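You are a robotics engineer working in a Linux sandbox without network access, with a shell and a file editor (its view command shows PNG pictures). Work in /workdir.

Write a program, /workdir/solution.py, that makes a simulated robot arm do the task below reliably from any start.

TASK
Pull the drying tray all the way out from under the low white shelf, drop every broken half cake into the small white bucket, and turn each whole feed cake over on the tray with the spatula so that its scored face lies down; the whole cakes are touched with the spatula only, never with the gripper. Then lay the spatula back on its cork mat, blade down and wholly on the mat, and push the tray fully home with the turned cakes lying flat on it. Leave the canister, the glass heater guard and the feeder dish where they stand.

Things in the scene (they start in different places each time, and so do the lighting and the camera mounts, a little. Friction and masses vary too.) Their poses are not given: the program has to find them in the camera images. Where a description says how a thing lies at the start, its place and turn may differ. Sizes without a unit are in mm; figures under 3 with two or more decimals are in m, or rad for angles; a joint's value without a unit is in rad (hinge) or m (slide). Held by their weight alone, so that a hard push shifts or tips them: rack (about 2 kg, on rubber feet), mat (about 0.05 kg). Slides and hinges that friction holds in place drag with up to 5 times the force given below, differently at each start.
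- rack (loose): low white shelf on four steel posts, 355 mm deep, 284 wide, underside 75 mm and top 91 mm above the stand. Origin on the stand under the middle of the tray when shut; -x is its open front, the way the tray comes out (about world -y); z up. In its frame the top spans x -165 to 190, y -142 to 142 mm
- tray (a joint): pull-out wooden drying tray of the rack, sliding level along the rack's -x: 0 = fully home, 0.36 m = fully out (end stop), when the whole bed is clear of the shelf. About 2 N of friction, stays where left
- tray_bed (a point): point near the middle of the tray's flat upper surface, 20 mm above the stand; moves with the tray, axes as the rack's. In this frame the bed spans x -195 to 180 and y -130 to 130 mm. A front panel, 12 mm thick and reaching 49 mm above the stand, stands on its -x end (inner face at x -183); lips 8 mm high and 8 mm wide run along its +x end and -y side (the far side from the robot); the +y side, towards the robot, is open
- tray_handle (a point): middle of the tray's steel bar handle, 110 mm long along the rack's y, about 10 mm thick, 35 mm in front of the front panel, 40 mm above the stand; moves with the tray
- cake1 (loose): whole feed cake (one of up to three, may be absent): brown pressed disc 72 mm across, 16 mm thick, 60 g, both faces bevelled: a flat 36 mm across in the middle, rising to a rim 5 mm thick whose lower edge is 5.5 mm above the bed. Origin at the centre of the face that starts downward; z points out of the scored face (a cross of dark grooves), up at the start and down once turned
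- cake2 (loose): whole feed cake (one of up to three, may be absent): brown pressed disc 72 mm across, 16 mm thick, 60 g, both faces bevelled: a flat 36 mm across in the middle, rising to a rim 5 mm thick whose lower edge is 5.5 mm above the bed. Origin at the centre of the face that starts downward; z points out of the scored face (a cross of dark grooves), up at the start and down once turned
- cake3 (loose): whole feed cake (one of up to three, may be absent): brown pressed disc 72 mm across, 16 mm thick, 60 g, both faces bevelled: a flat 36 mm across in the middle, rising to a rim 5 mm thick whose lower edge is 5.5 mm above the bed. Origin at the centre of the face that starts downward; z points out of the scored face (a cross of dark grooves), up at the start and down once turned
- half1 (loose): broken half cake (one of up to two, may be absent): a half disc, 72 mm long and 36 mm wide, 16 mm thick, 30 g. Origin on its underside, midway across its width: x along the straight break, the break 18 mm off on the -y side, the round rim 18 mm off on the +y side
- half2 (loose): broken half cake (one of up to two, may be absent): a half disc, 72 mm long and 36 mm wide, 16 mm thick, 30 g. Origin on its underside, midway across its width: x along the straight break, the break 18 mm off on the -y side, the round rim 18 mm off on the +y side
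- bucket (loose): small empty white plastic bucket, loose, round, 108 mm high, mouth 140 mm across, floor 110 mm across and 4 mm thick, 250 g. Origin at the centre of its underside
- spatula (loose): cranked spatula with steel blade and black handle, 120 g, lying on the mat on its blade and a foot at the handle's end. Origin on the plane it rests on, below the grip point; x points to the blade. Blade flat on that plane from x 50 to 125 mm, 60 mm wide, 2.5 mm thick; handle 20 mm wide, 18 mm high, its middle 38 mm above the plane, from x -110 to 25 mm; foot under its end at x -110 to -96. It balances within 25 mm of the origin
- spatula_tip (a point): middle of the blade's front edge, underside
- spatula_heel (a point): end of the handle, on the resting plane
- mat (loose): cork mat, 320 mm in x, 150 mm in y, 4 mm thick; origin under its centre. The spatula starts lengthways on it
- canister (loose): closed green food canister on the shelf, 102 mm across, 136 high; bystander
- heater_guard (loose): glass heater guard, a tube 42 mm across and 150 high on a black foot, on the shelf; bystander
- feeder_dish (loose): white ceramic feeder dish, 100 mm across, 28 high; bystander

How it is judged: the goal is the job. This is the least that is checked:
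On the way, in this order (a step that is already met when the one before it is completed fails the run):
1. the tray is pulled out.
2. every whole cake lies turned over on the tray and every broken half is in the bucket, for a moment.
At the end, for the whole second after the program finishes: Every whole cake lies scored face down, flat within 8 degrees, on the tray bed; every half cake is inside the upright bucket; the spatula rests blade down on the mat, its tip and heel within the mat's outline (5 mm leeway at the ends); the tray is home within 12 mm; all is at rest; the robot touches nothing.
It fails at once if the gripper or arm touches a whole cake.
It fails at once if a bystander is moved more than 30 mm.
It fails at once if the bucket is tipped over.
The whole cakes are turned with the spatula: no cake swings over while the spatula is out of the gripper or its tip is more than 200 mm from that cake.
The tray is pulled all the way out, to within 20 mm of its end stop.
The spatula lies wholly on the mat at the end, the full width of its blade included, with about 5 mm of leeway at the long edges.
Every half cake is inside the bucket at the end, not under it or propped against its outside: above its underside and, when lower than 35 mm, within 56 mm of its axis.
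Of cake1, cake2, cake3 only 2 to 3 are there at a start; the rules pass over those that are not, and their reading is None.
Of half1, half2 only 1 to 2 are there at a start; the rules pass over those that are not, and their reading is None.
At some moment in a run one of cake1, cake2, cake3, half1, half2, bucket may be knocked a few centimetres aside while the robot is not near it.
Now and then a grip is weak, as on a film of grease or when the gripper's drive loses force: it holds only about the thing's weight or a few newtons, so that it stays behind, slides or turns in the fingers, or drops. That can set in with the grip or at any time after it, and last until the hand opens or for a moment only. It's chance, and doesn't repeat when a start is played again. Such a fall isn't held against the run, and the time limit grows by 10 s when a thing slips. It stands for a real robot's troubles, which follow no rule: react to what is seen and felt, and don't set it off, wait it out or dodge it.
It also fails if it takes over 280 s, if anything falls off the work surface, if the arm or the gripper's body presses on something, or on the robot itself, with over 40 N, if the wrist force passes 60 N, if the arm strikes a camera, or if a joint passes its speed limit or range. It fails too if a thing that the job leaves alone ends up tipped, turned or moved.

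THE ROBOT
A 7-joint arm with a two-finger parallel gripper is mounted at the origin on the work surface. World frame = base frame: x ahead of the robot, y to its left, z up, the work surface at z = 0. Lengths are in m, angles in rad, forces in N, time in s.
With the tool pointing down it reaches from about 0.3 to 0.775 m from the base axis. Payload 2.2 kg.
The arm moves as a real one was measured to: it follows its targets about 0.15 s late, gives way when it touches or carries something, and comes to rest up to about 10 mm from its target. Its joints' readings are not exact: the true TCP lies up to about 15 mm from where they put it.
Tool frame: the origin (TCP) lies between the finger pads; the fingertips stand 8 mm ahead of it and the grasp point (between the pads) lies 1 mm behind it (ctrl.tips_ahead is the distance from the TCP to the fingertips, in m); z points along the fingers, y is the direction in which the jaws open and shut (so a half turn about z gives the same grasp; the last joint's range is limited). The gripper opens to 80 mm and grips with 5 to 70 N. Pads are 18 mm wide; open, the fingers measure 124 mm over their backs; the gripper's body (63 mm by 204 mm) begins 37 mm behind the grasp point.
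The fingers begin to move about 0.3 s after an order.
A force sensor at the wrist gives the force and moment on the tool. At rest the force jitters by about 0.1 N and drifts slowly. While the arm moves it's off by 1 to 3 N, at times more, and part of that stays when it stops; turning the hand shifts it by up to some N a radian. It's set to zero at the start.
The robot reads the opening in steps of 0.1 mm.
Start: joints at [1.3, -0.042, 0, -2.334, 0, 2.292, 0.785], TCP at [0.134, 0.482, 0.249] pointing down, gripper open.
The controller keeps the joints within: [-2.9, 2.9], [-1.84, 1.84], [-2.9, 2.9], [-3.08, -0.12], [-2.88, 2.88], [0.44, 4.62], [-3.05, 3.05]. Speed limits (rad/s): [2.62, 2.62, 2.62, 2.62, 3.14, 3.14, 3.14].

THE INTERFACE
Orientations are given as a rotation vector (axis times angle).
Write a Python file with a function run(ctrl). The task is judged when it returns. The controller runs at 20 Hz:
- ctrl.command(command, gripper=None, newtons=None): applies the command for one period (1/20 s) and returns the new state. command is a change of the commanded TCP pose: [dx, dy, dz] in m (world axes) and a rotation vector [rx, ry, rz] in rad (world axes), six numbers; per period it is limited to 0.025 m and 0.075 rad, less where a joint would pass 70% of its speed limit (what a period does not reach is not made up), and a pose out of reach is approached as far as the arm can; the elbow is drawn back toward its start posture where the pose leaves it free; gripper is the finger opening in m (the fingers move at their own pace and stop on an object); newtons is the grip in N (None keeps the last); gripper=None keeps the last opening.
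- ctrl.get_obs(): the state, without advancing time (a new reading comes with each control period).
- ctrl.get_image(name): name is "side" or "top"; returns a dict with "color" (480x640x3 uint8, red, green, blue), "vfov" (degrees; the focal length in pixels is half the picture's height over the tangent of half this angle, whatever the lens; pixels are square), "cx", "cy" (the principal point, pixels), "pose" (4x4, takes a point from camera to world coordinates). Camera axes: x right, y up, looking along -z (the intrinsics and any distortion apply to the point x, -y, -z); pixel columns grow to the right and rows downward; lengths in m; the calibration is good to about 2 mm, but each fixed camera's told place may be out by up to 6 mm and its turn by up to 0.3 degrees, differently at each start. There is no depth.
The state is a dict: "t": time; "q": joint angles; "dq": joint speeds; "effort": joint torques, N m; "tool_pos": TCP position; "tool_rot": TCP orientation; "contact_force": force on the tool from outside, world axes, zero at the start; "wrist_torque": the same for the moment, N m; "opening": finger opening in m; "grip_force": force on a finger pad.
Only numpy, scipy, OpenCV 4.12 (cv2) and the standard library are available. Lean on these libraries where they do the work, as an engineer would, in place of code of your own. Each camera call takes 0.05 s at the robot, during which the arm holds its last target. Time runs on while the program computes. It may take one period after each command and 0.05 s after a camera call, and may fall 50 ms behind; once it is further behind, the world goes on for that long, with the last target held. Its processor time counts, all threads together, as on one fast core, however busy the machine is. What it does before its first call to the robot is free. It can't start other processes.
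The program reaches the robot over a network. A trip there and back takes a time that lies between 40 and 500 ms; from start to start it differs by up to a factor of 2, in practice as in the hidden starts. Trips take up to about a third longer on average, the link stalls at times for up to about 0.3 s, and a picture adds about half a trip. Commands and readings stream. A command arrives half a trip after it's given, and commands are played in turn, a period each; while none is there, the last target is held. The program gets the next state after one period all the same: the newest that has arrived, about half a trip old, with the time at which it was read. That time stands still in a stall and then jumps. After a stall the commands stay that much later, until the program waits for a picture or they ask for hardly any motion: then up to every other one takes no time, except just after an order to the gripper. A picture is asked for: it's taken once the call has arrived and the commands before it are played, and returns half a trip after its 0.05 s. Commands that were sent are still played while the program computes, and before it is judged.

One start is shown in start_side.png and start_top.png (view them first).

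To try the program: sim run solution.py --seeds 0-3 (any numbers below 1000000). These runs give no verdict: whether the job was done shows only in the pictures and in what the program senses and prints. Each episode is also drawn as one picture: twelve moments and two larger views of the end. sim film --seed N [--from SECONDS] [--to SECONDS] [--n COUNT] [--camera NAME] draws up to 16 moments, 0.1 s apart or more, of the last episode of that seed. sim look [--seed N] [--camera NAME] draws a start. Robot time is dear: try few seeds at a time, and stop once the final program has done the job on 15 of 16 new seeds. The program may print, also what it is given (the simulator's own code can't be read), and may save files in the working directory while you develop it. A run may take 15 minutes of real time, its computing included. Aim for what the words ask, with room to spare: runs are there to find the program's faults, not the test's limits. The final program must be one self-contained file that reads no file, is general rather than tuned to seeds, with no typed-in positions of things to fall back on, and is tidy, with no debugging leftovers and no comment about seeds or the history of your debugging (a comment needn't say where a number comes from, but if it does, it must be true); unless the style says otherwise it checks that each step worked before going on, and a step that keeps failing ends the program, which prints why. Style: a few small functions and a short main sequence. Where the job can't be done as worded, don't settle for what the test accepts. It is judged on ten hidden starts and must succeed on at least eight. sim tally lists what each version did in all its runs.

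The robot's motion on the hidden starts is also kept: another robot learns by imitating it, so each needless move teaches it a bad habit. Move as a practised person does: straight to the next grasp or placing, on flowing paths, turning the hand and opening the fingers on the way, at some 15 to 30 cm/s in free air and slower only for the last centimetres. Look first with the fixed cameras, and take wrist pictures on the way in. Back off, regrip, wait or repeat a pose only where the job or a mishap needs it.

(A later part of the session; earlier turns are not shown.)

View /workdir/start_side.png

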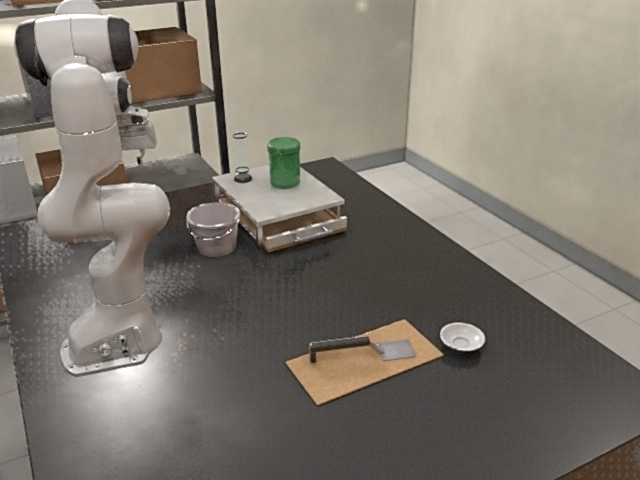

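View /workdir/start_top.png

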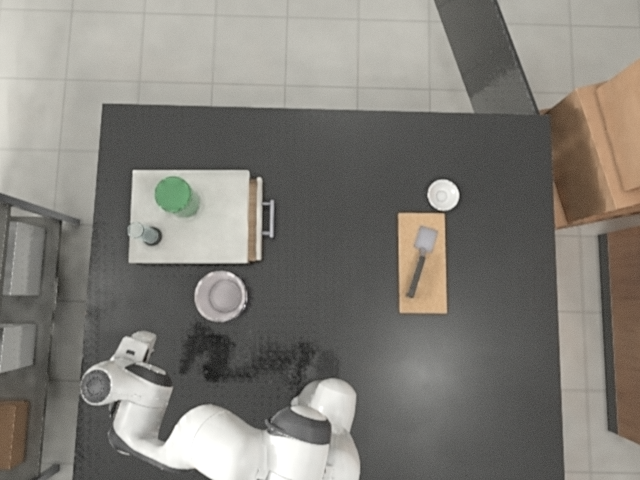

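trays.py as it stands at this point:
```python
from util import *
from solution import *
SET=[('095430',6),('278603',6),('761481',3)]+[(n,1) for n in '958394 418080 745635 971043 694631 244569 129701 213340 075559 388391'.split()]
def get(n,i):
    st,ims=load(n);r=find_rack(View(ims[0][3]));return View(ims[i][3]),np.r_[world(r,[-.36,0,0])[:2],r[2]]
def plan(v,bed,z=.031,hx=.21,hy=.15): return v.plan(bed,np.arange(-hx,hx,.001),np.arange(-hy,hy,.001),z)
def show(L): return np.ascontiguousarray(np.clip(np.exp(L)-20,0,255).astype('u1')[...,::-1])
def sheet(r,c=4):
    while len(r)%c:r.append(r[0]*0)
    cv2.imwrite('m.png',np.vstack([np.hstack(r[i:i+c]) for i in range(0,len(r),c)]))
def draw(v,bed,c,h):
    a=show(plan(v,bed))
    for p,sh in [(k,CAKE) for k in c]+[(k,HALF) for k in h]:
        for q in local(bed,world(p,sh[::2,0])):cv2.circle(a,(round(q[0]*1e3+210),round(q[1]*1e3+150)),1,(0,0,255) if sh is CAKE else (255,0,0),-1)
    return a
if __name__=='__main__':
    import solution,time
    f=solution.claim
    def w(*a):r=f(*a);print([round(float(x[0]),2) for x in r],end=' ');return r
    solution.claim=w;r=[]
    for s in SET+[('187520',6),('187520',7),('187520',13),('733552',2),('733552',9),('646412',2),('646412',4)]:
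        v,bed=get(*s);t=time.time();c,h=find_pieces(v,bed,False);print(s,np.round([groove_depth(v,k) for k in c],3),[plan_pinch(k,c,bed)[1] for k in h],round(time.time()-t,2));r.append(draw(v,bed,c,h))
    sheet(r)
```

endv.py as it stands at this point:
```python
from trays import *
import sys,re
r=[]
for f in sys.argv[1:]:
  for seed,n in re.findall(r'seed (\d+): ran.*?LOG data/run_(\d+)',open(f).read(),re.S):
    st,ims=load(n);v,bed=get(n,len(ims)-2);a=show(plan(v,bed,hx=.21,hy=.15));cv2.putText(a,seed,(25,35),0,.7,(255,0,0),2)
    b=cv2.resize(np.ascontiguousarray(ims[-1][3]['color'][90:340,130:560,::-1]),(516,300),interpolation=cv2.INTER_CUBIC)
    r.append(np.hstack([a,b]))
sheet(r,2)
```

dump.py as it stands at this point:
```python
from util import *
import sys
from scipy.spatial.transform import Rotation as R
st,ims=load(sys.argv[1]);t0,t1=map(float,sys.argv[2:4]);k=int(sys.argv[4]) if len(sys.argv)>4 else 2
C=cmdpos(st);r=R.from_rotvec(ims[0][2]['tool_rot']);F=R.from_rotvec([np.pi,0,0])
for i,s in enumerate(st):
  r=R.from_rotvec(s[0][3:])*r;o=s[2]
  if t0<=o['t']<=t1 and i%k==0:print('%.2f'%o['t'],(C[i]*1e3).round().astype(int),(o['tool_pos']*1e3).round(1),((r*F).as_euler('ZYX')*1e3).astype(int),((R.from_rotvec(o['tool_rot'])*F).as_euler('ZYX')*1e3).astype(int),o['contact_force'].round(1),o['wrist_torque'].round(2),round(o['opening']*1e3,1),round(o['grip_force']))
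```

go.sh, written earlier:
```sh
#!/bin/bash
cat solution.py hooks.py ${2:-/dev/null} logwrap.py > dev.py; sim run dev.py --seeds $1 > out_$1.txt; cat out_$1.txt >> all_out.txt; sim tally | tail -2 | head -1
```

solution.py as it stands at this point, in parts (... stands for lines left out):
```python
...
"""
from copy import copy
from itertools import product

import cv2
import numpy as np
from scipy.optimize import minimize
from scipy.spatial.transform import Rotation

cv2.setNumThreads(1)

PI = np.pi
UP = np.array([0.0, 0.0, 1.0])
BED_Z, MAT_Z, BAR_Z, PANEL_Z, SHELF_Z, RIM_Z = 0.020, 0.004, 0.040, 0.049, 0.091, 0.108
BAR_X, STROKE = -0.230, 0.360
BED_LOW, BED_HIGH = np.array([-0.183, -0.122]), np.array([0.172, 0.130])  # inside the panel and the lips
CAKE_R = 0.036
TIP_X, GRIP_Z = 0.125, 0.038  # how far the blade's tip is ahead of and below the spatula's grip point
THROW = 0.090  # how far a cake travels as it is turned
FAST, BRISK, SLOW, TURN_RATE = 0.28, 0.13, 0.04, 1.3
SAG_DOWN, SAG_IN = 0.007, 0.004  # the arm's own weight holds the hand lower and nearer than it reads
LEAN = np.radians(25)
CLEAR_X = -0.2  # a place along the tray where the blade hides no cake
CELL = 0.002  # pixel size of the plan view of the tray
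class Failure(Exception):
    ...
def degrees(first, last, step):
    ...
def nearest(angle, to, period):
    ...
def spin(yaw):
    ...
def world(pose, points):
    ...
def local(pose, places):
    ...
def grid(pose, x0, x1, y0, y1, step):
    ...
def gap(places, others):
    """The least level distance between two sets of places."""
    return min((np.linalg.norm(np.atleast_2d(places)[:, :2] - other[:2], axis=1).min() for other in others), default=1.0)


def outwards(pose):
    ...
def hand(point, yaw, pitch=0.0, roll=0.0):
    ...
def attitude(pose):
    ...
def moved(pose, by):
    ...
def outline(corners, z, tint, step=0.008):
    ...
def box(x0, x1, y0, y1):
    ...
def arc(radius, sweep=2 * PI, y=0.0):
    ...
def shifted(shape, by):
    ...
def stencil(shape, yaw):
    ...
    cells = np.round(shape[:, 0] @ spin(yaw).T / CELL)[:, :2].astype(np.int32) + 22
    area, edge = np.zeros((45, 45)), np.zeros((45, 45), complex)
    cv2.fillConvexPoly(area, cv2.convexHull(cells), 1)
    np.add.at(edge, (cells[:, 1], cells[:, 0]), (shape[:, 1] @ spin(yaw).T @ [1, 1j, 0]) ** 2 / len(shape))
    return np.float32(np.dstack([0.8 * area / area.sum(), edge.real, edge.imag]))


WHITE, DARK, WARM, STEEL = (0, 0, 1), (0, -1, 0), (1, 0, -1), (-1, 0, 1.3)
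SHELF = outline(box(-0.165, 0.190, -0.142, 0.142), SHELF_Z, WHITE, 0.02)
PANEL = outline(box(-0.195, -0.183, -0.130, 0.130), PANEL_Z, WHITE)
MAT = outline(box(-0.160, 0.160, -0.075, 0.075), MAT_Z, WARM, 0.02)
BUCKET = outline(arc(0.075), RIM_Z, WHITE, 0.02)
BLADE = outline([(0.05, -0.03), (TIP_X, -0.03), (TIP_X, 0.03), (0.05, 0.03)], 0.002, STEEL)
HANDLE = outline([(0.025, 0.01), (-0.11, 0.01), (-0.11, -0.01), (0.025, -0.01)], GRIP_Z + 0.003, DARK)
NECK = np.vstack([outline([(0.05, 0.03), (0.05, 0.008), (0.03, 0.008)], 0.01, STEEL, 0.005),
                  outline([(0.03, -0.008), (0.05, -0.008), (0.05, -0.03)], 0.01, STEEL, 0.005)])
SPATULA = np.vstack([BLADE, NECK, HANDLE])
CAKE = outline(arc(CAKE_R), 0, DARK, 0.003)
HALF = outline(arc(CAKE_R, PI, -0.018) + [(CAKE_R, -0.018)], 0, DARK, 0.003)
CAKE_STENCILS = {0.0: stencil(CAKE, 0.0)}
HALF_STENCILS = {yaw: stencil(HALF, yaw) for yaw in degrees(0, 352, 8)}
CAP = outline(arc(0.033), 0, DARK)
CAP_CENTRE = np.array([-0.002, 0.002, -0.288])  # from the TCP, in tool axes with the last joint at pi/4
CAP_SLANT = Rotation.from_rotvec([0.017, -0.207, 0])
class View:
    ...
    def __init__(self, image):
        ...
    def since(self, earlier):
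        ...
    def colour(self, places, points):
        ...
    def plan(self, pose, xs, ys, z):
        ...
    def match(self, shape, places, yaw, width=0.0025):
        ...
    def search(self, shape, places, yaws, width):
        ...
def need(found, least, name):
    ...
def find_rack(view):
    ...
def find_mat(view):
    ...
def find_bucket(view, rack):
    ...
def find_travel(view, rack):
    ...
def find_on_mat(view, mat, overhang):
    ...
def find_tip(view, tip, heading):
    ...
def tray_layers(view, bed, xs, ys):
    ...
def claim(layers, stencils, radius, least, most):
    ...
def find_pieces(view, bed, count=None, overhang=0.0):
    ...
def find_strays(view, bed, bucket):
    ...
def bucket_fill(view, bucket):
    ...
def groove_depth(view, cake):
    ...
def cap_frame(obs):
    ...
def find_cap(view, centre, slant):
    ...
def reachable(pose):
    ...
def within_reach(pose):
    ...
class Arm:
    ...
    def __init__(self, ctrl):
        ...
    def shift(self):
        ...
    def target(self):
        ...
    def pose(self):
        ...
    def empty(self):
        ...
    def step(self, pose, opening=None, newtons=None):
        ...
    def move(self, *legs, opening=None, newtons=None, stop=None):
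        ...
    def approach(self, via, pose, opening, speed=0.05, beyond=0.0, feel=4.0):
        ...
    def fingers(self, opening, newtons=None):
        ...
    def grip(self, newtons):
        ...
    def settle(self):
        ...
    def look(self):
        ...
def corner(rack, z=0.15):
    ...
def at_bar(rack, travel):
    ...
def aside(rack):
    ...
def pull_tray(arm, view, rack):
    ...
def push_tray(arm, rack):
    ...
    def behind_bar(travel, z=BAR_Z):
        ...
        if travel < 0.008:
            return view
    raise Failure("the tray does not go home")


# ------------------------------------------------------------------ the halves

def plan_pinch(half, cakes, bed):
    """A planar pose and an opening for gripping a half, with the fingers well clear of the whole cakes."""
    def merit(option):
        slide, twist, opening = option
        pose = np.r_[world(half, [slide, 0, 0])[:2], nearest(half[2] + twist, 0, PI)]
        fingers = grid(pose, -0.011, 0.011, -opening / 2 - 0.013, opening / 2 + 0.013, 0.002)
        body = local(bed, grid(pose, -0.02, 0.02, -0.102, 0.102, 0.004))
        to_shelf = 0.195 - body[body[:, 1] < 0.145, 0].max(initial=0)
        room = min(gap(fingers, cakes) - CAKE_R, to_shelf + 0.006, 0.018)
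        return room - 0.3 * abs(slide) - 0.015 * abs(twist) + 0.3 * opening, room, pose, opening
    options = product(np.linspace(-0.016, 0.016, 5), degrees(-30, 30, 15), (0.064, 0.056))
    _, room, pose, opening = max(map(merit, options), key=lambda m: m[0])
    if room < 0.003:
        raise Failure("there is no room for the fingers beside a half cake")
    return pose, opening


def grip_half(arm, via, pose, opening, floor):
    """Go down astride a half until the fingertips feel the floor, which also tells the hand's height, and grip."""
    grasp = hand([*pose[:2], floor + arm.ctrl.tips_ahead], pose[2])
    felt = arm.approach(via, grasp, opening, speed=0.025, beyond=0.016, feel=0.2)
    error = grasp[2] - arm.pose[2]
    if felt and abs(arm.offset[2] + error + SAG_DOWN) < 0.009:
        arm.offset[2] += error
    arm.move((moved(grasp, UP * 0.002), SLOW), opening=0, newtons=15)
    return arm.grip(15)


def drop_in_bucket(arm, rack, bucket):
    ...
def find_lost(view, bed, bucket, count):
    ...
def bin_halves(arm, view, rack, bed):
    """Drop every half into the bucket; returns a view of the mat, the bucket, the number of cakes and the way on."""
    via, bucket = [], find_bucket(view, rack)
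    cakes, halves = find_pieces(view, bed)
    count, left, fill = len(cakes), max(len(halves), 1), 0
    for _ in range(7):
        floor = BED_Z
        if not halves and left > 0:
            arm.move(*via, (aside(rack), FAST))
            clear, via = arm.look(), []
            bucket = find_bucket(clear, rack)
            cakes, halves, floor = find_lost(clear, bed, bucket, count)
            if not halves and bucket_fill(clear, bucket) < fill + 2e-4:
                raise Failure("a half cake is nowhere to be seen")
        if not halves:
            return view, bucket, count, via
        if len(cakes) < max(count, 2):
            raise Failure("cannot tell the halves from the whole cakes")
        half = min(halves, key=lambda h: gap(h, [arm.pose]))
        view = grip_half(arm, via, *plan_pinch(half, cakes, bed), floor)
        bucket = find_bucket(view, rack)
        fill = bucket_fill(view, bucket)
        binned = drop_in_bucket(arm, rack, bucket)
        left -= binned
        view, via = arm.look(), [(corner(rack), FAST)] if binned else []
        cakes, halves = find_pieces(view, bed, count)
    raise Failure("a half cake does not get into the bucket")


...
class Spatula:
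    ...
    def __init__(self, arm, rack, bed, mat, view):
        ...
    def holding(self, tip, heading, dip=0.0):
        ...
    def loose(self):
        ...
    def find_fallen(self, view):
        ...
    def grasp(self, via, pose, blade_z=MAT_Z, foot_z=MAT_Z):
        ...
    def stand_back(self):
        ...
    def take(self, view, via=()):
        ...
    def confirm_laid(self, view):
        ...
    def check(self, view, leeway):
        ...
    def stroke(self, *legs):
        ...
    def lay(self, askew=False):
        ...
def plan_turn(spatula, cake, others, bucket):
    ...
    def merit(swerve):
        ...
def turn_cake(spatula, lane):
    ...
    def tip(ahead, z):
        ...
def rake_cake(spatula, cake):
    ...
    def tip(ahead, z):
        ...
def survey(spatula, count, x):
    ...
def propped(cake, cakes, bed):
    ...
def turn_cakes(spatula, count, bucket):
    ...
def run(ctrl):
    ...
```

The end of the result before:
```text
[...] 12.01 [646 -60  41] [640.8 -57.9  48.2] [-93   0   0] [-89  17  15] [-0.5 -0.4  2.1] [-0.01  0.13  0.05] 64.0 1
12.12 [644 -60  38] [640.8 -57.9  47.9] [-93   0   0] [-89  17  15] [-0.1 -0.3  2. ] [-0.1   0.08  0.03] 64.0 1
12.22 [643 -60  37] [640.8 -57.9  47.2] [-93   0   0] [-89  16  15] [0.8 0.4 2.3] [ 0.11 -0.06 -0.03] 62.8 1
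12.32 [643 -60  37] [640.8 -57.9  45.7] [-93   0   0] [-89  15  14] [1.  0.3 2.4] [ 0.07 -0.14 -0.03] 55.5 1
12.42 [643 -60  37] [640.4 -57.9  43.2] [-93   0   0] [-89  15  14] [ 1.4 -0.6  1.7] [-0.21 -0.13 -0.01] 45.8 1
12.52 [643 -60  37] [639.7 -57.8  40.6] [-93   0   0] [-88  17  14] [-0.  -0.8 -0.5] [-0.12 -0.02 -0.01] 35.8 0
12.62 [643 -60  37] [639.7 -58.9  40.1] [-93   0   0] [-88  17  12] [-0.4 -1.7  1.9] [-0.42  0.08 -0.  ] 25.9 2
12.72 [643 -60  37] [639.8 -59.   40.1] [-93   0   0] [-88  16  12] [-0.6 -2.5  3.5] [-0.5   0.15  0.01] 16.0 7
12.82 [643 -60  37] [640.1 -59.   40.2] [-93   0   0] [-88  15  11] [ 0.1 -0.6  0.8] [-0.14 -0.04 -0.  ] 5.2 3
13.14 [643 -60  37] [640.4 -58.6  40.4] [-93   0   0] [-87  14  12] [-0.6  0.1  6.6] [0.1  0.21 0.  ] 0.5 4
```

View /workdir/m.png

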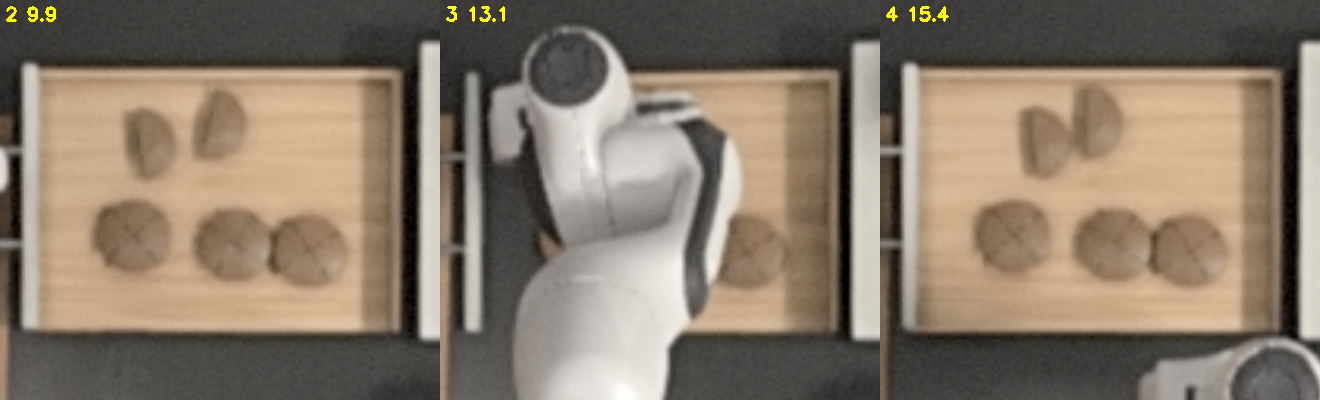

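```bash
cd /workdir && python - <<'E'
s=open('solution.py').read()
def rep(a,b):
    global s
    assert s.count(a)==1,a
    s=s.replace(a,b)
rep('from scipy.spatial.transform','from scipy.spatial.distance import cdist\nfrom scipy.spatial.transform')
rep('''    return min((np.linalg.norm(np.atleast_2d(places)[:, :2] - other[:2], axis=1).min() for other in others), default=1.0)
''','''    return cdist(np.atleast_2d(places)[:, :2], np.array(others)[:, :2]).min() if len(others) else 1.0
''')
a=s.index('def plan_pinch'); b=s.index('def grip_half')
s=s[:a]+'''def plan_pinch(half, halves, cakes, bed):
    """A planar pose and an opening for gripping a half, with the fingers well clear of all that lies near."""
    rims = np.vstack([world(pose, HALF[:, 0]) for pose in halves])

    def merit(option):
        slide, twist, opening = option
        pose = np.r_[world(half, [slide, 0, 0])[:2], nearest(half[2] + twist, 0, PI)]
        fingers = np.vstack([grid(pose, -0.011, 0.011, y, y + 0.014, 0.002) for y in (opening / 2, -opening / 2 - 0.014)])
        body = local(bed, grid(pose, -0.02, 0.02, -0.102, 0.102, 0.004))
        to_shelf = 0.195 - body[body[:, 1] < 0.145, 0].max(initial=0)
        room = min(gap(fingers, cakes) - CAKE_R, to_shelf + 0.006, 0.018)
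        return room + 0.7 * min(gap(fingers, rims), 0.012) - 0.3 * abs(slide) - 0.015 * abs(twist), room, pose, opening
    options = product(np.linspace(-0.016, 0.016, 5), degrees(-30, 30, 15), (0.064, 0.058, 0.052))
    _, room, pose, opening = max(map(merit, options), key=lambda m: m[0])
    if room < 0.003:
        raise Failure("there is no room for the fingers beside a half cake")
    return pose, opening


'''+s[b:]
rep('plan_pinch(half, cakes, bed), floor','plan_pinch(half, halves, cakes, bed), floor')
open('solution.py','w').write(s)
E
cat > t19.py <<'E'
from trays import *
import time
V=pickle.load(open('views.pkl','rb'));r=[]
L=[(View(im),bed) for n,i,first,im,bed in V if first][::2]+[get('304415',2),get('304415',4),get('646412',4),get('187520',7)]
for v,bed in L:
    c,h=find_pieces(v,bed)
    if len(h)<2 and v is not L[-2][0]:continue
    a=draw(v,bed,c,h)
    for k in h:
        t=time.process_time();p,o=plan_pinch(k,h,c,bed);print(o,np.round(local(k,p),3),round(nearest(p[2]-k[2],0,PI),2),round(time.process_time()-t,3))
        for y in (o/2,-o/2-.014):
            q=local(bed,world(p,np.c_[np.array(box(-.009,.009,y,y+.014)),np.zeros(5)]))*1e3+[210,150];cv2.polylines(a,[q.astype('i4')],1,(0,255,0))
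    r.append(a)
sheet(r,4)
E
python t19.py
```

View /workdir/m.png

```text
0.064 [0. 0.] 0.0 0.024
0.064 [0. 0.] 0.0 0.016
0.064 [0. 0.] 0.0 0.024
0.064 [0. 0.] 0.0 0.022
0.064 [0. 0.] 0.0 0.026
0.064 [0. 0.] 0.0 0.024
0.064 [0. 0.] 0.0 0.015
0.064 [0. 0.] 0.0 0.014
0.064 [0. 0.] 0.0 0.016
0.064 [0. 0.] 0.0 0.016
0.064 [0. 0.] 0.0 0.016
0.064 [0. 0.] 0.0 0.023
0.052 [0. 0.] 0.0 0.023
0.058 [0. 0.] 0.0 0.022
0.052 [ 0.016 -0.   ] 0.0 0.022
0.058 [0. 0.] 0.0 0.022
0.064 [0. 0.] 0.0 0.021
```

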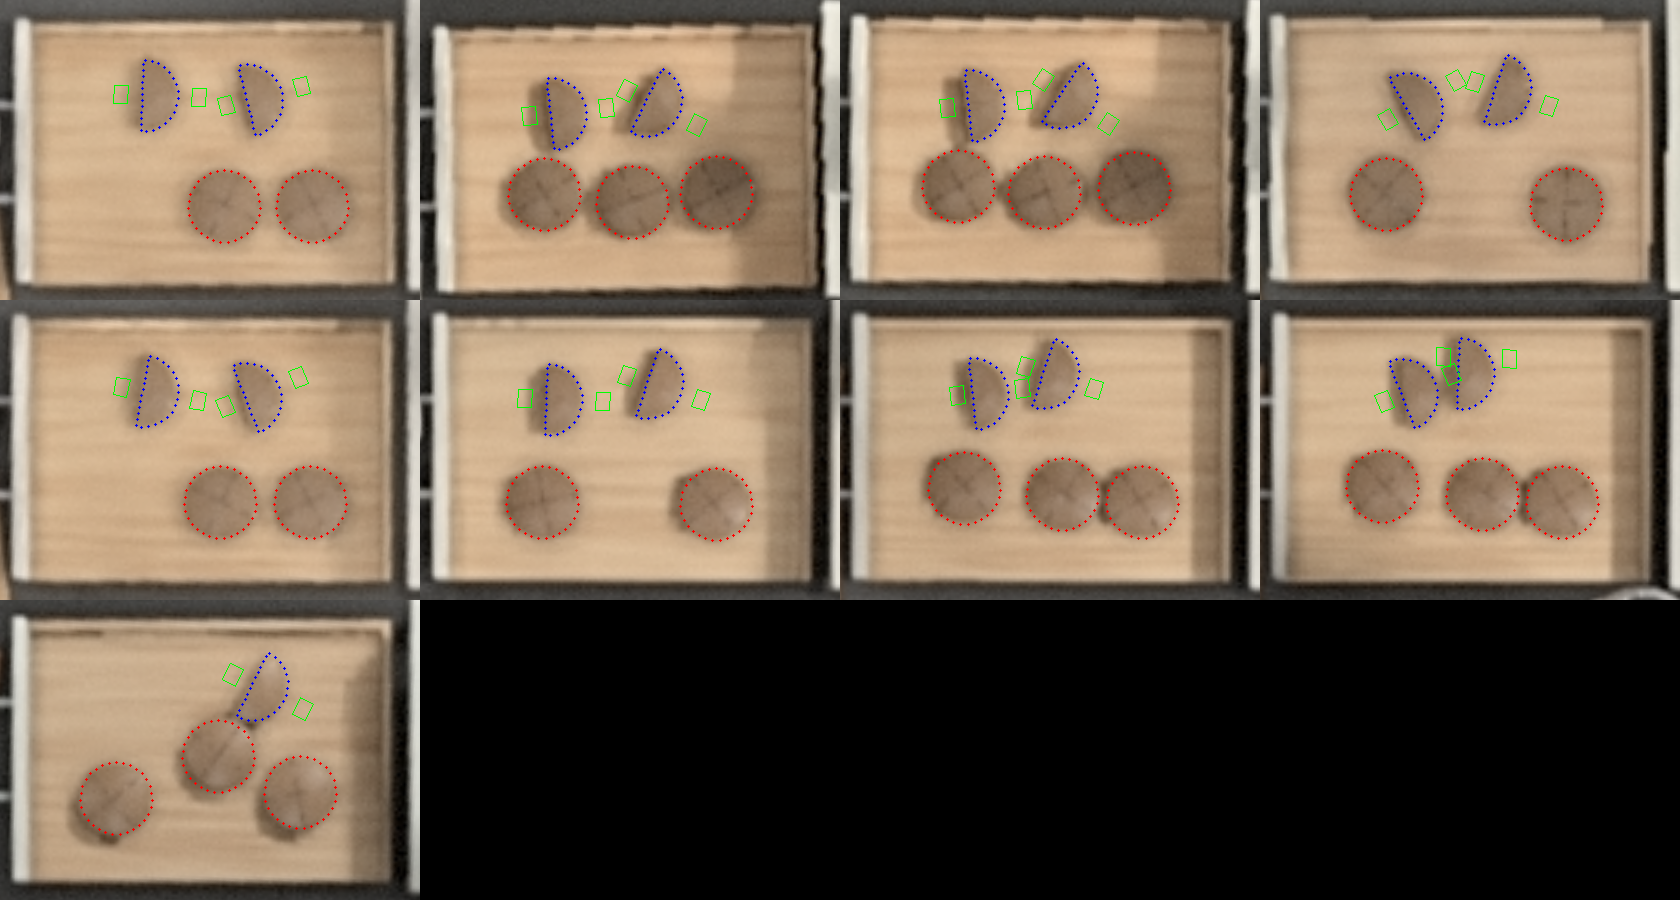

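```bash
cd /workdir && python - <<'E'
s=open('solution.py').read()
def rep(a,b):
    global s
    assert s.count(a)==1,a
    s=s.replace(a,b)
a=s.index('def plan_pinch'); b=s.index('def grip_half')
s=s[:a]+'''def plan_pinch(halves, cakes, bed):
    """A planar pose and an opening for gripping the half where the fingers stay clearest of all that lies near."""
    rims = np.vstack([world(half, HALF[:, 0]) for half in halves])

    def merit(option):
        half, slide, twist, opening = option
        pose = np.r_[world(half, [slide, 0, 0])[:2], nearest(half[2] + twist, 0, PI)]
        swept = grid(pose, -0.011, 0.011, -opening / 2 - 0.014, opening / 2 + 0.014, 0.002)
        fingers = swept[np.abs(local(pose, swept)[:, 1]) > opening / 2 - 0.001]
        body = local(bed, grid(pose, -0.02, 0.02, -0.102, 0.102, 0.004))
        to_shelf = 0.195 - body[body[:, 1] < 0.145, 0].max(initial=0)
        room = min(gap(swept, cakes) - CAKE_R, to_shelf + 0.006, 0.018)
        return room + 0.7 * min(gap(fingers, rims), 0.012) - 0.3 * abs(slide) - 0.015 * abs(twist), room, pose, opening
    options = product(halves, np.linspace(-0.016, 0.016, 5), degrees(-30, 30, 15), (0.064, 0.058, 0.052))
    _, room, pose, opening = max(map(merit, options), key=lambda m: m[0])
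    if room < 0.003:
        raise Failure("there is no room for the fingers beside a half cake")
    return pose, opening


'''+s[b:]
rep('''        half = min(halves, key=lambda h: gap(h, [arm.pose]))
''','''        halves.sort(key=lambda half: gap(half, [arm.pose]))
''')
rep('plan_pinch(half, halves, cakes, bed), floor','plan_pinch(halves, cakes, bed), floor')
open('solution.py','w').write(s)
E
sed -i 's/for k in h:/for k in h[:1]:/; s/plan_pinch(k,h,c,bed)/plan_pinch(h,c,bed)/' t19.py; python t19.py
cp solution.py sol_v16.py
cat > brief.sh <<'E'
grep -v "groove\|approach\|find_cap\|drawn\|turn_cake\|grip_half\|find_tip\|claim \[\]\|printed\|find_on_mat \[" out_$1.txt | sed 's/ at \[.*//; s/peaks (.*): /peaks /' | cut -c1-110; python endv.py out_$1.txt
E
./go.sh 300-303; sh brief.sh 300-303
```

View /workdir/m.png

```text
0.064 [0. 0.] 0.0 0.049
0.064 [0. 0.] 0.0 0.05
0.064 [0. 0.] 0.0 0.048
0.064 [0. 0.] 0.0 0.046
0.064 [0. 0.] 0.0 0.049
0.064 [0. 0.] 0.0 0.048
0.058 [0.007 0.071] 0.42 0.05
0.052 [ 0.016 -0.   ] 0.0 0.05
0.064 [0. 0.] 0.0 0.022
version 16, dev.py: 4 runs, on seeds 300-303; peak wrist force 14 N, highest fall 64 mm, largest shift of a thing to be left alone 3 mm
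seed 300: ran (71.32 s, 0.58 s of it while the program computed)
  peaks {'wrist_N': 12.27, 'joint_speed': 0.39}
    0.0 find_travel 0.016
    4.8 grip 14.966
    9.6 find_travel 0.360
    9.6 claim [(0.75, 106, 42), (0.69, -80, 44), (0.66, 8, 40)]
    9.6 claim [(0.73, -64, -62), (0.7, 52, -44)]
    9.6 plan_pinch ([642, -38, 273] 0.064)
    17.0 grip 15.064
    21.0 drop_in_bucket True
    21.2 claim [(0.78, 106, 42), (0.71, 8, 40), (0.69, -80, 44)]
    21.2 claim [(0.69, 50, -46)]
    21.2 plan_pinch ([630, 77, -146] 0.064)
    28.1 grip 15.188
    31.8 drop_in_bucket True
    32.1 claim [(0.8, 106, 42), (0.71, 8, 40), (0.68, -82, 44)]
    37.2 grip 69.970
    37.2 grasp (True [123, 0, -38])
    39.3 claim [(0.79, 106, 42), (0.76, -80, 44), (0.7, 8, 40)]
    39.3 check (True [124, 0, -38])
    39.3 plan_turn ([535, -49, -41] 0.008)
    45.7 claim [(0.85, -84, -46), (0.76, 106, 40), (0.67, 8, 40)]
    45.7 check (True [122, 0, -38])
    45.7 plan_turn ([543, 39, -41] 0.008)
    52.0 claim [(0.87, 2, -48), (0.75, -86, -46), (0.74, 106, 42)]
    52.0 check (True [122, 0, -38])
    52.0 plan_turn ([545, 137, -41] 0.008)
    58.4 claim [(0.86, 2, -48), (0.74, -86, -46), (0.74, 100, -46)]
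    63.0 lay True
    69.8 find_travel 0.001
    LOG data/run_23011639402.pkl
seed 301: ran (57.77 s, 0.32 s of it while the program computed)
  peaks {'wrist_N': 13.53, 'joint_speed': 0.48}
    0.0 find_travel 0.018
    5.3 grip 14.998
    10.1 find_travel 0.358
    10.1 claim [(0.89, -80, 36), (0.85, 12, 42), (0.72, 104, 50)]
    10.1 claim [(0.81, -54, -56)]
    10.1 plan_pinch ([722, -124, 386] 0.064)
    14.1 grip 15.320
    18.5 drop_in_bucket True
    18.7 claim [(0.9, -80, 36), (0.89, 12, 42), (0.75, 104, 52)]
    23.7 grip 69.595
    23.7 grasp (True [-126, 0, -39])
    27.6 claim [(0.86, -80, 38), (0.85, 10, 42), (0.76, 104, 50)]
    27.6 check (True [-123, 0, -39])
    27.6 plan_turn ([630, -157, 72] 0.008)
    33.7 claim [(0.88, -84, -48), (0.85, 12, 42), (0.74, 104, 52)]
    33.7 check (True [-120, 0, -39])
    33.7 plan_turn ([619, -66, 72] 0.008)
    39.8 claim [(0.89, -84, -48), (0.86, 16, -46), (0.78, 104, 50)]
    39.8 check (True [-120, 0, -39])
    39.8 plan_turn ([605, 26, 72] 0.008)
    45.9 claim [(0.88, -84, -48), (0.86, 14, -44), (0.82, 92, -40)]
    49.9 lay True
    56.3 find_travel 0.001
    LOG data/run_22987186192.pkl
seed 302: ran (63.55 s, 0.7 s of it while the program computed)
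  peaks {'wrist_N': 13.77, 'joint_speed': 0.47}
    0.0 find_travel 0.004
    5.6 grip 14.986
    10.5 find_travel 0.356
    10.5 claim [(0.74, 12, 38), (0.66, -96, 52)]
    10.5 claim [(0.77, -60, -40), (0.72, 42, -52)]
    10.5 plan_pinch ([621, -143, 187] 0.064)
    14.7 grip 15.491
    19.1 drop_in_bucket True
    19.4 claim [(0.7, -98, 52), (0.66, 4, 36)]
    19.4 claim [(0.7, 42, -54)]
    19.4 plan_pinch ([634, -41, -92] 0.064)
    25.4 grip 16.615
    29.7 drop_in_bucket True
    29.9 claim [(0.67, 6, 36), (0.66, -100, 50)]
    35.2 grip 69.821
    35.2 grasp (True [-127, 0, -41])
    39.3 claim [(0.68, 6, 36), (0.67, -100, 50)]
    39.3 check (True [-126, 0, -41])
    39.3 plan_turn ([532, -184, 13] 0.008)
    45.4 claim [(0.74, 12, 38), (0.73, -100, -40)]
    45.4 check (True [-124, 0, -41])
    45.4 plan_turn ([542, -72, 13] 0.008)
    51.6 claim [(0.75, -100, -40), (0.69, -10, -56)]
    55.6 lay True
    62.0 find_travel -0.000
    LOG data/run_22999815849.pkl
seed 303: ran (30.49 s, 0.17 s of it while the program computed)
  peaks {'wrist_N': 12.22, 'joint_speed': 0.41}
    0.0 find_travel 0.017
    5.1 grip 14.987
    9.9 find_travel -0.006
    13.4 grip 0.000
    16.3 find_travel -0.006
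    19.8 grip 0.000
    22.8 find_travel -0.006
    26.2 grip 0.000
    29.1 find_travel -0.006
    Stopped: the tray does not come all the way out
    LOG data/run_22952357644.pkl
4 run
```

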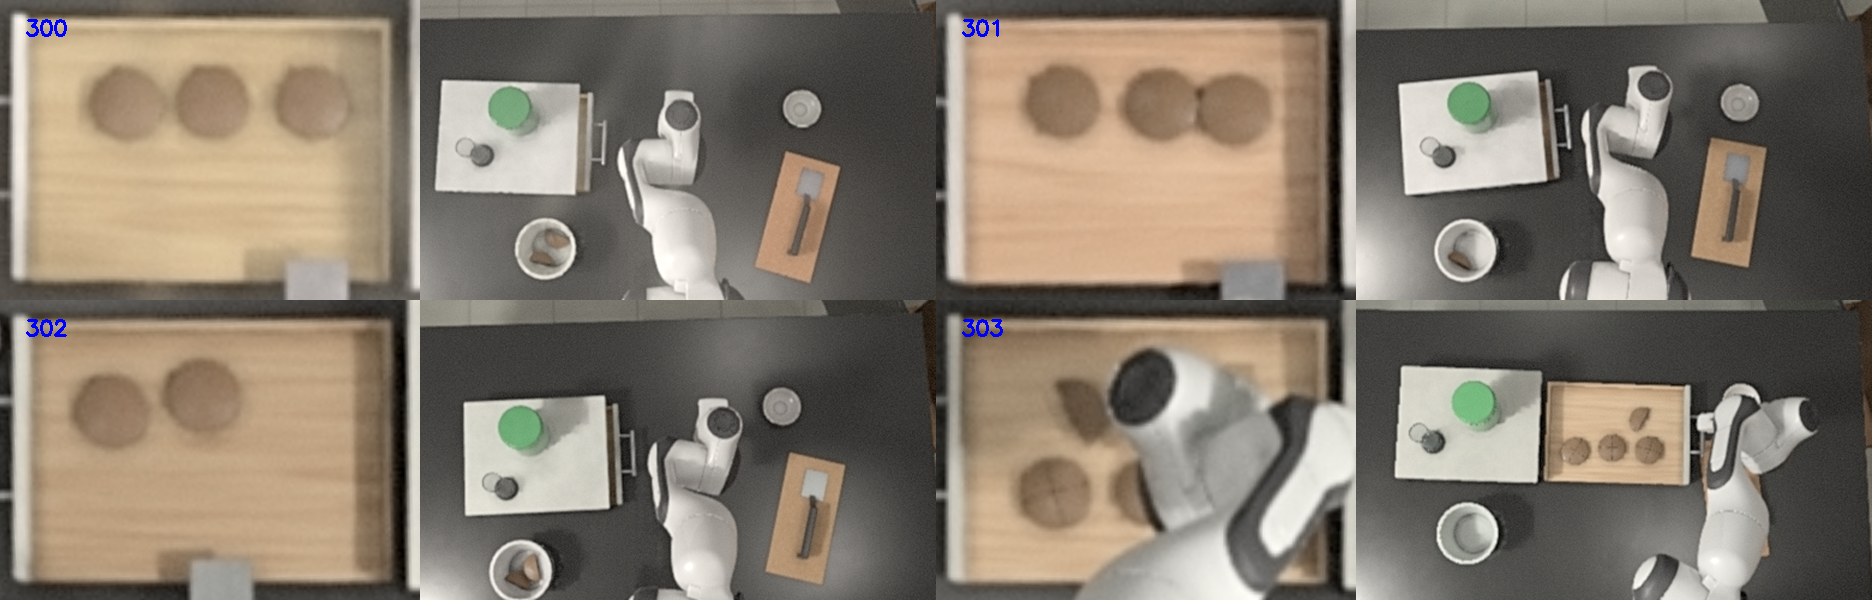

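```bash
cd /workdir && python dump.py 639402 12.8 17.2 3 | awk '{print $1,$(NF-1),$NF}' | tr '\n' ';'; echo; python dump.py 639402 24.5 28.3 3 | awk '{print $1,$(NF-1),$NF}' | tr '\n' ';'; echo
cat > t20.py <<'E'
from trays import *
import os
T=np.arange(-0.01, STROKE + 0.015, 0.001)
def panel(a,b): return np.vstack([outline([(-0.183,-.13),(-0.183,.13)],PANEL_Z,a),outline([(-0.195,.13),(-0.195,-.13)],PANEL_Z,b)])
S={'now':PANEL,'steel':outline(box(-0.195, -0.183, -0.130, 0.130), PANEL_Z, STEEL),'mix':panel(STEEL,WHITE),'mix2':panel((-1,0,1),WHITE),'mix3':panel((-1,0,1),(-.5,0,1))}
res={k:[] for k in S}
for f in sorted(glob.glob('data/run_*.pkl'),key=os.path.getmtime)[-40:]:
  st,ims=pickle.load(open(f,'rb'));ims=[m for m in ims if m[0]=='top']
  try: rack=find_rack(View(ims[0][3]))
  except Exception: continue
  idx=[(0,0)]+[(i,1) for i,m in enumerate(ims) if abs(m[2]['opening']-.032)<.002 and m[2]['tool_pos'][2]>.11][:1]
  if ims[-1][2]['opening']<.003 and ims[-1][2]['t']>45: idx.append((len(ims)-1,2))
  for i,kind in idx:
    v=View(ims[i][3]);r=find_rack(v) if kind==2 else rack
    true=(T>.34) if kind==1 else (T<.03)
    for k,sh in S.items():
      s=v.match(sh,world(r,np.outer(T,[-1,0,0])),r[2],0.004);j=np.where(true,s,-1).argmax()
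      res[k].append((kind,s[j],s[np.abs(T-T[j])>.012].max(),T[j]))
for k,a in res.items():
  a=np.array(a)
  for kind in range(3):
    b=a[a[:,0]==kind];print(k,kind,len(b),'true',np.percentile(b[:,1],[0,50]),'margin',np.percentile(b[:,1]-b[:,2],[0,10,50]),'T',np.percentile(b[:,3],[0,10,50,90,100]))
E
python t20.py
```

```text
12.80 41.7 0;12.94 35.5 15;13.08 35.6 7;13.24 36.0 1;13.40 36.2 1;13.78 36.2 1;13.95 36.2 1;14.10 36.2 1;14.25 41.5 0;14.39 51.2 0;14.54 52.1 0;14.70 52.1 0;14.85 49.4 0;15.00 35.7 11;15.15 35.5 15;15.55 35.8 2;15.69 35.8 2;15.84 37.0 0;16.00 49.6 0;16.15 51.7 0;16.29 51.8 0;16.45 51.5 0;16.59 40.2 0;16.75 35.5 15;17.13 35.5 15;
24.62 64.0 0;24.77 64.0 2;24.93 64.0 2;25.06 64.0 2;25.22 64.0 1;25.38 56.3 1;25.52 41.7 1;25.68 35.4 15;25.83 35.7 3;25.97 35.9 1;26.12 35.9 1;26.65 35.9 1;26.79 36.0 1;26.96 37.6 1;27.09 48.9 1;27.23 51.8 1;27.41 51.9 1;27.54 51.8 1;27.70 39.6 1;27.85 35.4 15;28.23 35.4 15;
now 0 40 true [0.772 0.813] margin [0.355 0.378 0.449] T [0.002 0.003 0.011 0.018 0.021]
now 1 39 true [0.651 0.768] margin [-0.003  0.03   0.103] T [0.341 0.354 0.358 0.36  0.361]
now 2 25 true [0.692 0.803] margin [0.312 0.372 0.42 ] T [-0.    -0.     0.001  0.002  0.002]
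steel 0 40 true [0.604 0.657] margin [0.309 0.329 0.377] T [0.002 0.004 0.011 0.019 0.021]
steel 1 39 true [0.555 0.639] margin [0.019 0.026 0.104] T [0.341 0.355 0.359 0.361 0.362]
steel 2 25 true [0.509 0.647] margin [0.249 0.316 0.358] T [-0.     0.     0.001  0.002  0.002]
mix 0 40 true [0.713 0.757] margin [0.344 0.362 0.42 ] T [0.002 0.003 0.011 0.018 0.02 ]
mix 1 39 true [0.652 0.728] margin [0.043 0.066 0.167] T [0.341 0.354 0.358 0.36  0.361]
mix 2 25 true [0.624 0.75 ] margin [0.279 0.361 0.392] T [-0.    -0.     0.001  0.002  0.002]
mix2 0 40 true [0.608 0.676] margin [0.37  0.402 0.445] T [0.001 0.003 0.01  0.018 0.02 ]
mix2 1 39 true [0.608 0.657] margin [0.148 0.216 0.38 ] T [0.341 0.355 0.358 0.36  0.361]
mix2 2 25 true [0.538 0.663] margin [0.285 0.389 0.432] T [-0.001 -0.    -0.     0.001  0.002]
mix3 0 40 true [0.546 0.622] margin [0.334 0.371 0.416] T [0.002 0.003 0.011 0.018 0.021]
mix3 1 39 true [0.56  0.611] margin [0.126 0.196 0.336] T [0.341 0.355 0.359 0.361 0.361]
mix3 2 25 true [0.468 0.607] margin [0.257 0.35  0.403] T [-0.    -0.     0.001  0.002  0.002]
```

```bash
cd /workdir && python - <<'E'
s=open('solution.py').read()
def rep(a,b):
    global s
    assert s.count(a)==1,a
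    s=s.replace(a,b)
rep('''WHITE, DARK, WARM, STEEL = (0, 0, 1), (0, -1, 0), (1, 0, -1), (-1, 0, 1.3)''','''WHITE, DARK, WARM, COOL, STEEL = (0, 0, 1), (0, -1, 0), (1, 0, -1), (-1, 0, 1), (-1, 0, 1.3)''')
rep('''PANEL = outline(box(-0.195, -0.183, -0.130, 0.130), PANEL_Z, WHITE)
''','''PANEL = np.vstack([outline([(-0.183, -0.130), (-0.183, 0.130)], PANEL_Z, COOL),
                   outline([(-0.195, 0.130), (-0.195, -0.130)], PANEL_Z, WHITE)])
''')
open('solution.py','w').write(s)
E
cat > t21.py <<'E'
from trays import *
import os
def marg(v,shape,places,yaws,w,far=.04,flip=False):
    S=np.array([v.match(shape,places,y,w) for y in yaws]);i,j=np.unravel_index(S.argmax(),S.shape)
    other=(np.linalg.norm(places-places[j],axis=1)>far)[None]|(np.abs(np.array(yaws)-yaws[i])>.35)[:,None]
    p,s=v.search(shape,places,yaws,w)
    return [S[i,j],S[i,j]-S[other].max(),s,*p]
R={k:[] for k in 'rack rack_late rack_end mat mat_end bucket bucket_grip spat spat_end'.split()}
rk=lambda v:marg(v,SHELF,grid((0, 0, 0), 0.35, 0.75, 0.1, 0.55, 0.01), degrees(66, 114, 4), 0.012)
mt=lambda v:marg(v,MAT,grid((0, 0, 0), 0.25, 0.75, -0.65, -0.1, 0.015), degrees(-36, 36, 4), 0.012)
bk=lambda v,r:marg(v,BUCKET, grid(r, -0.25, 0.25, 0.19, 0.42, 0.005), [0.0], 0.004,.02)
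sp=lambda v,m:marg(v,shifted(SPATULA, UP * MAT_Z), grid(m, -0.07, 0.07, -0.06, 0.06, 0.007), m[2] + np.r_[degrees(-24, 24, 4), degrees(156, 204, 4)], 0.005,.025)
for s in starts():
    im=[x for x in (s.values() if isinstance(s,dict) else s) if isinstance(x,dict) and 'pose' in x and x['pose'][2][3]>1.0] 
for f in sorted(glob.glob('data/run_*.pkl'),key=os.path.getmtime)[-34:]:
  st,ims=pickle.load(open(f,'rb'));ims=[m for m in ims if m[0]=='top'];n=[int(f[-10:-4])]
  v=View(ims[0][3]);r=rk(v);m=mt(v);R['rack'].append(r+n);R['mat'].append(m+n);r=np.array(r[3:]);m=np.array(m[3:])
  for k in ims:
    o=k[2];v=View(k[3])
    if abs(o['opening']-.032)<.002 and o['tool_pos'][2]>.11: b=bk(v,r);R['bucket'].append(b[:3]+[*local(r,b[3:5]),0]+n)
    if abs(o['opening']-.035)<.002 and o['tool_pos'][2]<.05: b=bk(v,r);R['bucket_grip'].append(b[:3]+[*local(r,b[3:5]),0]+n)
  s=[k for k in ims if abs(k[2]['opening']-.05)<.003 and k[2]['tool_pos'][2]>.12]
  if s: b=sp(View(s[0][3]),m);R['spat'].append(b[:3]+[*local(m,b[3:5]),nearest(b[5]-m[2],0,PI)]+n)
  if ims[-1][2]['opening']<.003 and ims[-1][2]['t']>45:
    b=rk(View(ims[-2][3]));R['rack_late'].append(b[:3]+list(b[3:]-r)+n)
    v=View(ims[-1][3]);b=rk(v);R['rack_end'].append(b[:3]+list(b[3:]-r)+n);b=mt(v);R['mat_end'].append(b[:3]+list(b[3:]-m)+n);m=np.array(b[3:]);b=sp(v,m)
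    R['spat_end'].append(b[:3]+[*(np.abs(local(m,world(b[3:],SPATULA[:,0]))).max(0)-[.16,.075]),nearest(b[5]-m[2],0,PI)]+n)
for k,a in R.items():
    a=np.array(a);print(k,len(a),'\n  min',a[:,:6].min(0),int(a[a[:,1].argmin(),6]),'\n  med',np.median(a[:,:6],0),'\n  max',a[:,:6].max(0))
E
python t21.py
```

```text
rack 34 
  min [0.789 0.178 0.729 0.498 0.251 1.497] 651453 
  med [0.847 0.257 0.772 0.573 0.347 1.532] 
  max [0.875 0.35  0.82  0.642 0.419 1.643]
rack_late 25 
  min [ 0.785  0.273  0.737 -0.    -0.001 -0.004] 388534 
  med [ 0.862  0.43   0.79  -0.    -0.001  0.   ] 
  max [0.886 0.483 0.833 0.001 0.009 0.013]
rack_end 25 
  min [ 0.777  0.176  0.74  -0.001 -0.    -0.002] 651453 
  med [ 0.851  0.294  0.78  -0.     0.     0.002] 
  max [0.875 0.354 0.824 0.001 0.009 0.015]
mat 34 
  min [ 0.576  0.178  0.282  0.391 -0.438 -0.296] 660230 
  med [ 0.643  0.274  0.381  0.454 -0.358 -0.162] 
  max [ 0.678  0.313  0.411  0.521 -0.254  0.141]
mat_end 25 
  min [ 0.589  0.203  0.348 -0.013 -0.012 -0.051] 646412 
  med [ 0.651  0.283  0.381 -0.    -0.     0.001] 
  max [0.681 0.304 0.421 0.002 0.004 0.006]
bucket 37 
  min [ 0.809  0.554  0.776 -0.107  0.233  0.   ] 588128 
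  med [ 0.847  0.65   0.821 -0.004  0.27   0.   ] 
  max [0.871 0.719 0.841 0.067 0.322 0.   ]
bucket_grip 47 
  min [ 0.808  0.453  0.775 -0.1    0.233  0.   ] 187520 
  med [ 0.84   0.622  0.811 -0.004  0.266  0.   ] 
  max [0.871 0.72  0.829 0.067 0.322 0.   ]
spat 31 
  min [ 0.483  0.141  0.354 -0.026 -0.026 -0.353] 588128 
  med [ 0.578  0.211  0.506 -0.013 -0.006 -0.051] 
  max [0.68  0.292 0.588 0.024 0.016 0.242]
spat_end 25 
  min [ 0.505  0.127  0.461 -0.042 -0.041 -0.048] 815849 
  med [ 0.573  0.208  0.509 -0.036 -0.033 -0.028] 
  max [ 0.639  0.242  0.562 -0.025 -0.028  0.005]
```

```bash
cd /workdir && cp solution.py sol_v17.py; sed -i 's/plan_turn/XX/; s/\\|turn_cake/\\|turn_cake\\|plan_turn/' brief.sh; ./go.sh 400-403; sh brief.sh 400-403
```

View /workdir/m.png

```text
version 17, dev.py: 4 runs, on seeds 400-403; peak wrist force 15 N, highest fall 72 mm, largest shift of a thing to be left alone 2 mm
seed 400: ran (49.77 s, 0.27 s of it while the program computed)
  peaks {'wrist_N': 11.63, 'joint_speed': 0.51}
    0.0 find_travel 0.005
    4.7 grip 14.888
    9.6 find_travel 0.361
    9.6 claim [(0.76, 88, 36), (0.71, -2, 46)]
    9.6 claim [(0.79, -72, -62)]
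    9.6 plan_pinch ([596, -54, -407] 0.064)
    13.6 grip 16.214
    17.6 drop_in_bucket True
    17.9 claim [(0.76, 86, 36), (0.74, -2, 46)]
    22.7 grip 69.888
    22.7 grasp (True [124, 0, -38])
    24.9 claim [(0.76, 86, 36), (0.7, -2, 46)]
    24.9 check (True [125, 0, -38])
    31.4 claim [(0.75, 4, -46), (0.73, 86, 36)]
    31.4 check (True [120, 0, -38])
    37.4 claim [(0.78, 84, -56), (0.77, -2, -44)]
    41.9 lay True
    48.3 find_travel -0.000
    LOG data/run_23127966410.pkl
seed 401: ran (68.44 s, 0.65 s of it while the program computed)
  peaks {'wrist_N': 13.82, 'joint_speed': 0.44}
    0.0 find_travel 0.018
    5.0 grip 14.994
    9.9 find_travel 0.356
    9.9 claim [(0.72, 14, 56), (0.68, -74, 56), (0.64, 110, 38)]
    9.9 claim [(0.77, -46, -58), (0.73, 54, -54)]
    9.9 plan_pinch ([646, -108, 234] 0.064)
    14.1 grip 15.216
    18.5 drop_in_bucket True
    18.8 claim [(0.71, 12, 54), (0.7, 110, 38), (0.66, -74, 56)]
    18.8 claim [(0.72, 56, -56)]
    18.8 plan_pinch ([638, -7, 374] 0.064)
    24.2 grip 16.575
    28.5 drop_in_bucket True
    28.7 claim [(0.7, 110, 38), (0.69, 12, 56), (0.64, -74, 56)]
    35.5 grip 69.880
    35.5 grasp (True [122, 0, -37])
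    37.5 claim [(0.68, 14, 56), (0.67, 108, 38), (0.63, -74, 56)]
    37.5 check (True [122, 0, -37])
    43.7 claim [(0.7, 14, 56), (0.69, -84, -32), (0.67, 108, 38)]
    43.7 check (True [119, 0, -37])
    49.7 claim [(0.71, -82, -32), (0.69, 108, 38), (0.69, 16, -34)]
    49.7 check (True [118, 0, -37])
    55.8 claim [(0.68, 104, -52), (0.68, -84, -32), (0.66, 16, -32)]
    60.2 lay True
    66.9 find_travel 0.001
    LOG data/run_23164395911.pkl
seed 402: ran (56.71 s, 0.49 s of it while the program computed)
  peaks {'wrist_N': 14.68, 'joint_speed': 0.4}
    0.0 find_travel 0.018
    5.2 grip 14.974
    9.9 find_travel 0.356
    9.9 claim [(0.76, -88, 40), (0.73, 12, 54), (0.7, 108, 46)]
    9.9 claim [(0.73, 50, -62)]
    9.9 plan_pinch ([656, 50, -278] 0.064)
    14.4 grip 16.041
    18.4 drop_in_bucket True
    18.7 claim [(0.81, 12, 54), (0.78, -90, 38), (0.73, 108, 46)]
    23.7 grip 69.860
    23.7 grasp (True [125, 0, -38])
    25.9 claim [(0.73, -88, 40), (0.72, 10, 54), (0.71, 108, 46)]
    25.9 check (True [125, 0, -38])
    32.1 claim [(0.88, -92, -44), (0.77, 12, 54), (0.73, 108, 46)]
    32.1 check (True [121, 0, -38])
    38.1 claim [(0.91, 20, -36), (0.89, -92, -44), (0.77, 108, 46)]
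    38.1 check (True [122, 0, -38])
    44.3 claim [(0.87, -92, -44), (0.83, 20, -36), (0.76, 106, -42)]
    48.6 lay True
    55.1 find_travel 0.001
    LOG data/run_23146765738.pkl
seed 403: ran (79.79 s, 0.54 s of it while the program computed)
  peaks {'wrist_N': 12.37, 'joint_speed': 0.39}
    0.0 find_travel 0.013
    5.3 grip 14.996
    10.1 find_travel 0.360
    10.1 claim [(0.82, -72, 68), (0.76, 98, 40), (0.68, 4, 48)]
    10.1 claim [(0.8, 40, -46), (0.73, -54, -46)]
    10.1 plan_pinch ([678, -107, 373] 0.064)
    14.1 grip 15.254
    18.2 drop_in_bucket True
    18.6 claim [(0.83, -72, 68), (0.8, 98, 40), (0.69, 4, 50)]
    18.6 claim [(0.72, 40, -44)]
    18.6 plan_pinch ([671, -13, -46] 0.064)
    23.9 grip 15.934
    27.9 drop_in_bucket True
    28.3 claim [(0.83, -72, 68), (0.8, 98, 40), (0.7, 4, 50)]
    33.2 grip 69.825
    33.2 grasp (True [124, 0, -38])
    34.9 claim [(0.8, -72, 68), (0.76, 98, 40), (0.69, 6, 50)]
    34.9 check (True [125, 0, -38])
    41.4 claim [(0.89, -72, -28), (0.8, 98, 40), (0.74, 0, 50)]
    41.4 check (False [125, 0, -38])
    45.7 lay True
    53.0 grip 69.763
    53.0 grasp (True [127, 0, -39])
    54.7 claim [(0.89, -72, -28), (0.74, 98, 40), (0.67, 0, 50)]
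    54.7 check (True [128, 0, -39])
    60.9 claim [(0.85, -72, -28), (0.78, 12, -34), (0.75, 98, 40)]
    60.9 check (True [126, 0, -39])
    67.2 claim [(0.85, -72, -28), (0.72, 90, -48), (0.67, 10, -32)]
    71.5 lay True
    78.3 find_travel 0.001
    LOG data/run_23196485077.pkl
4 run
```

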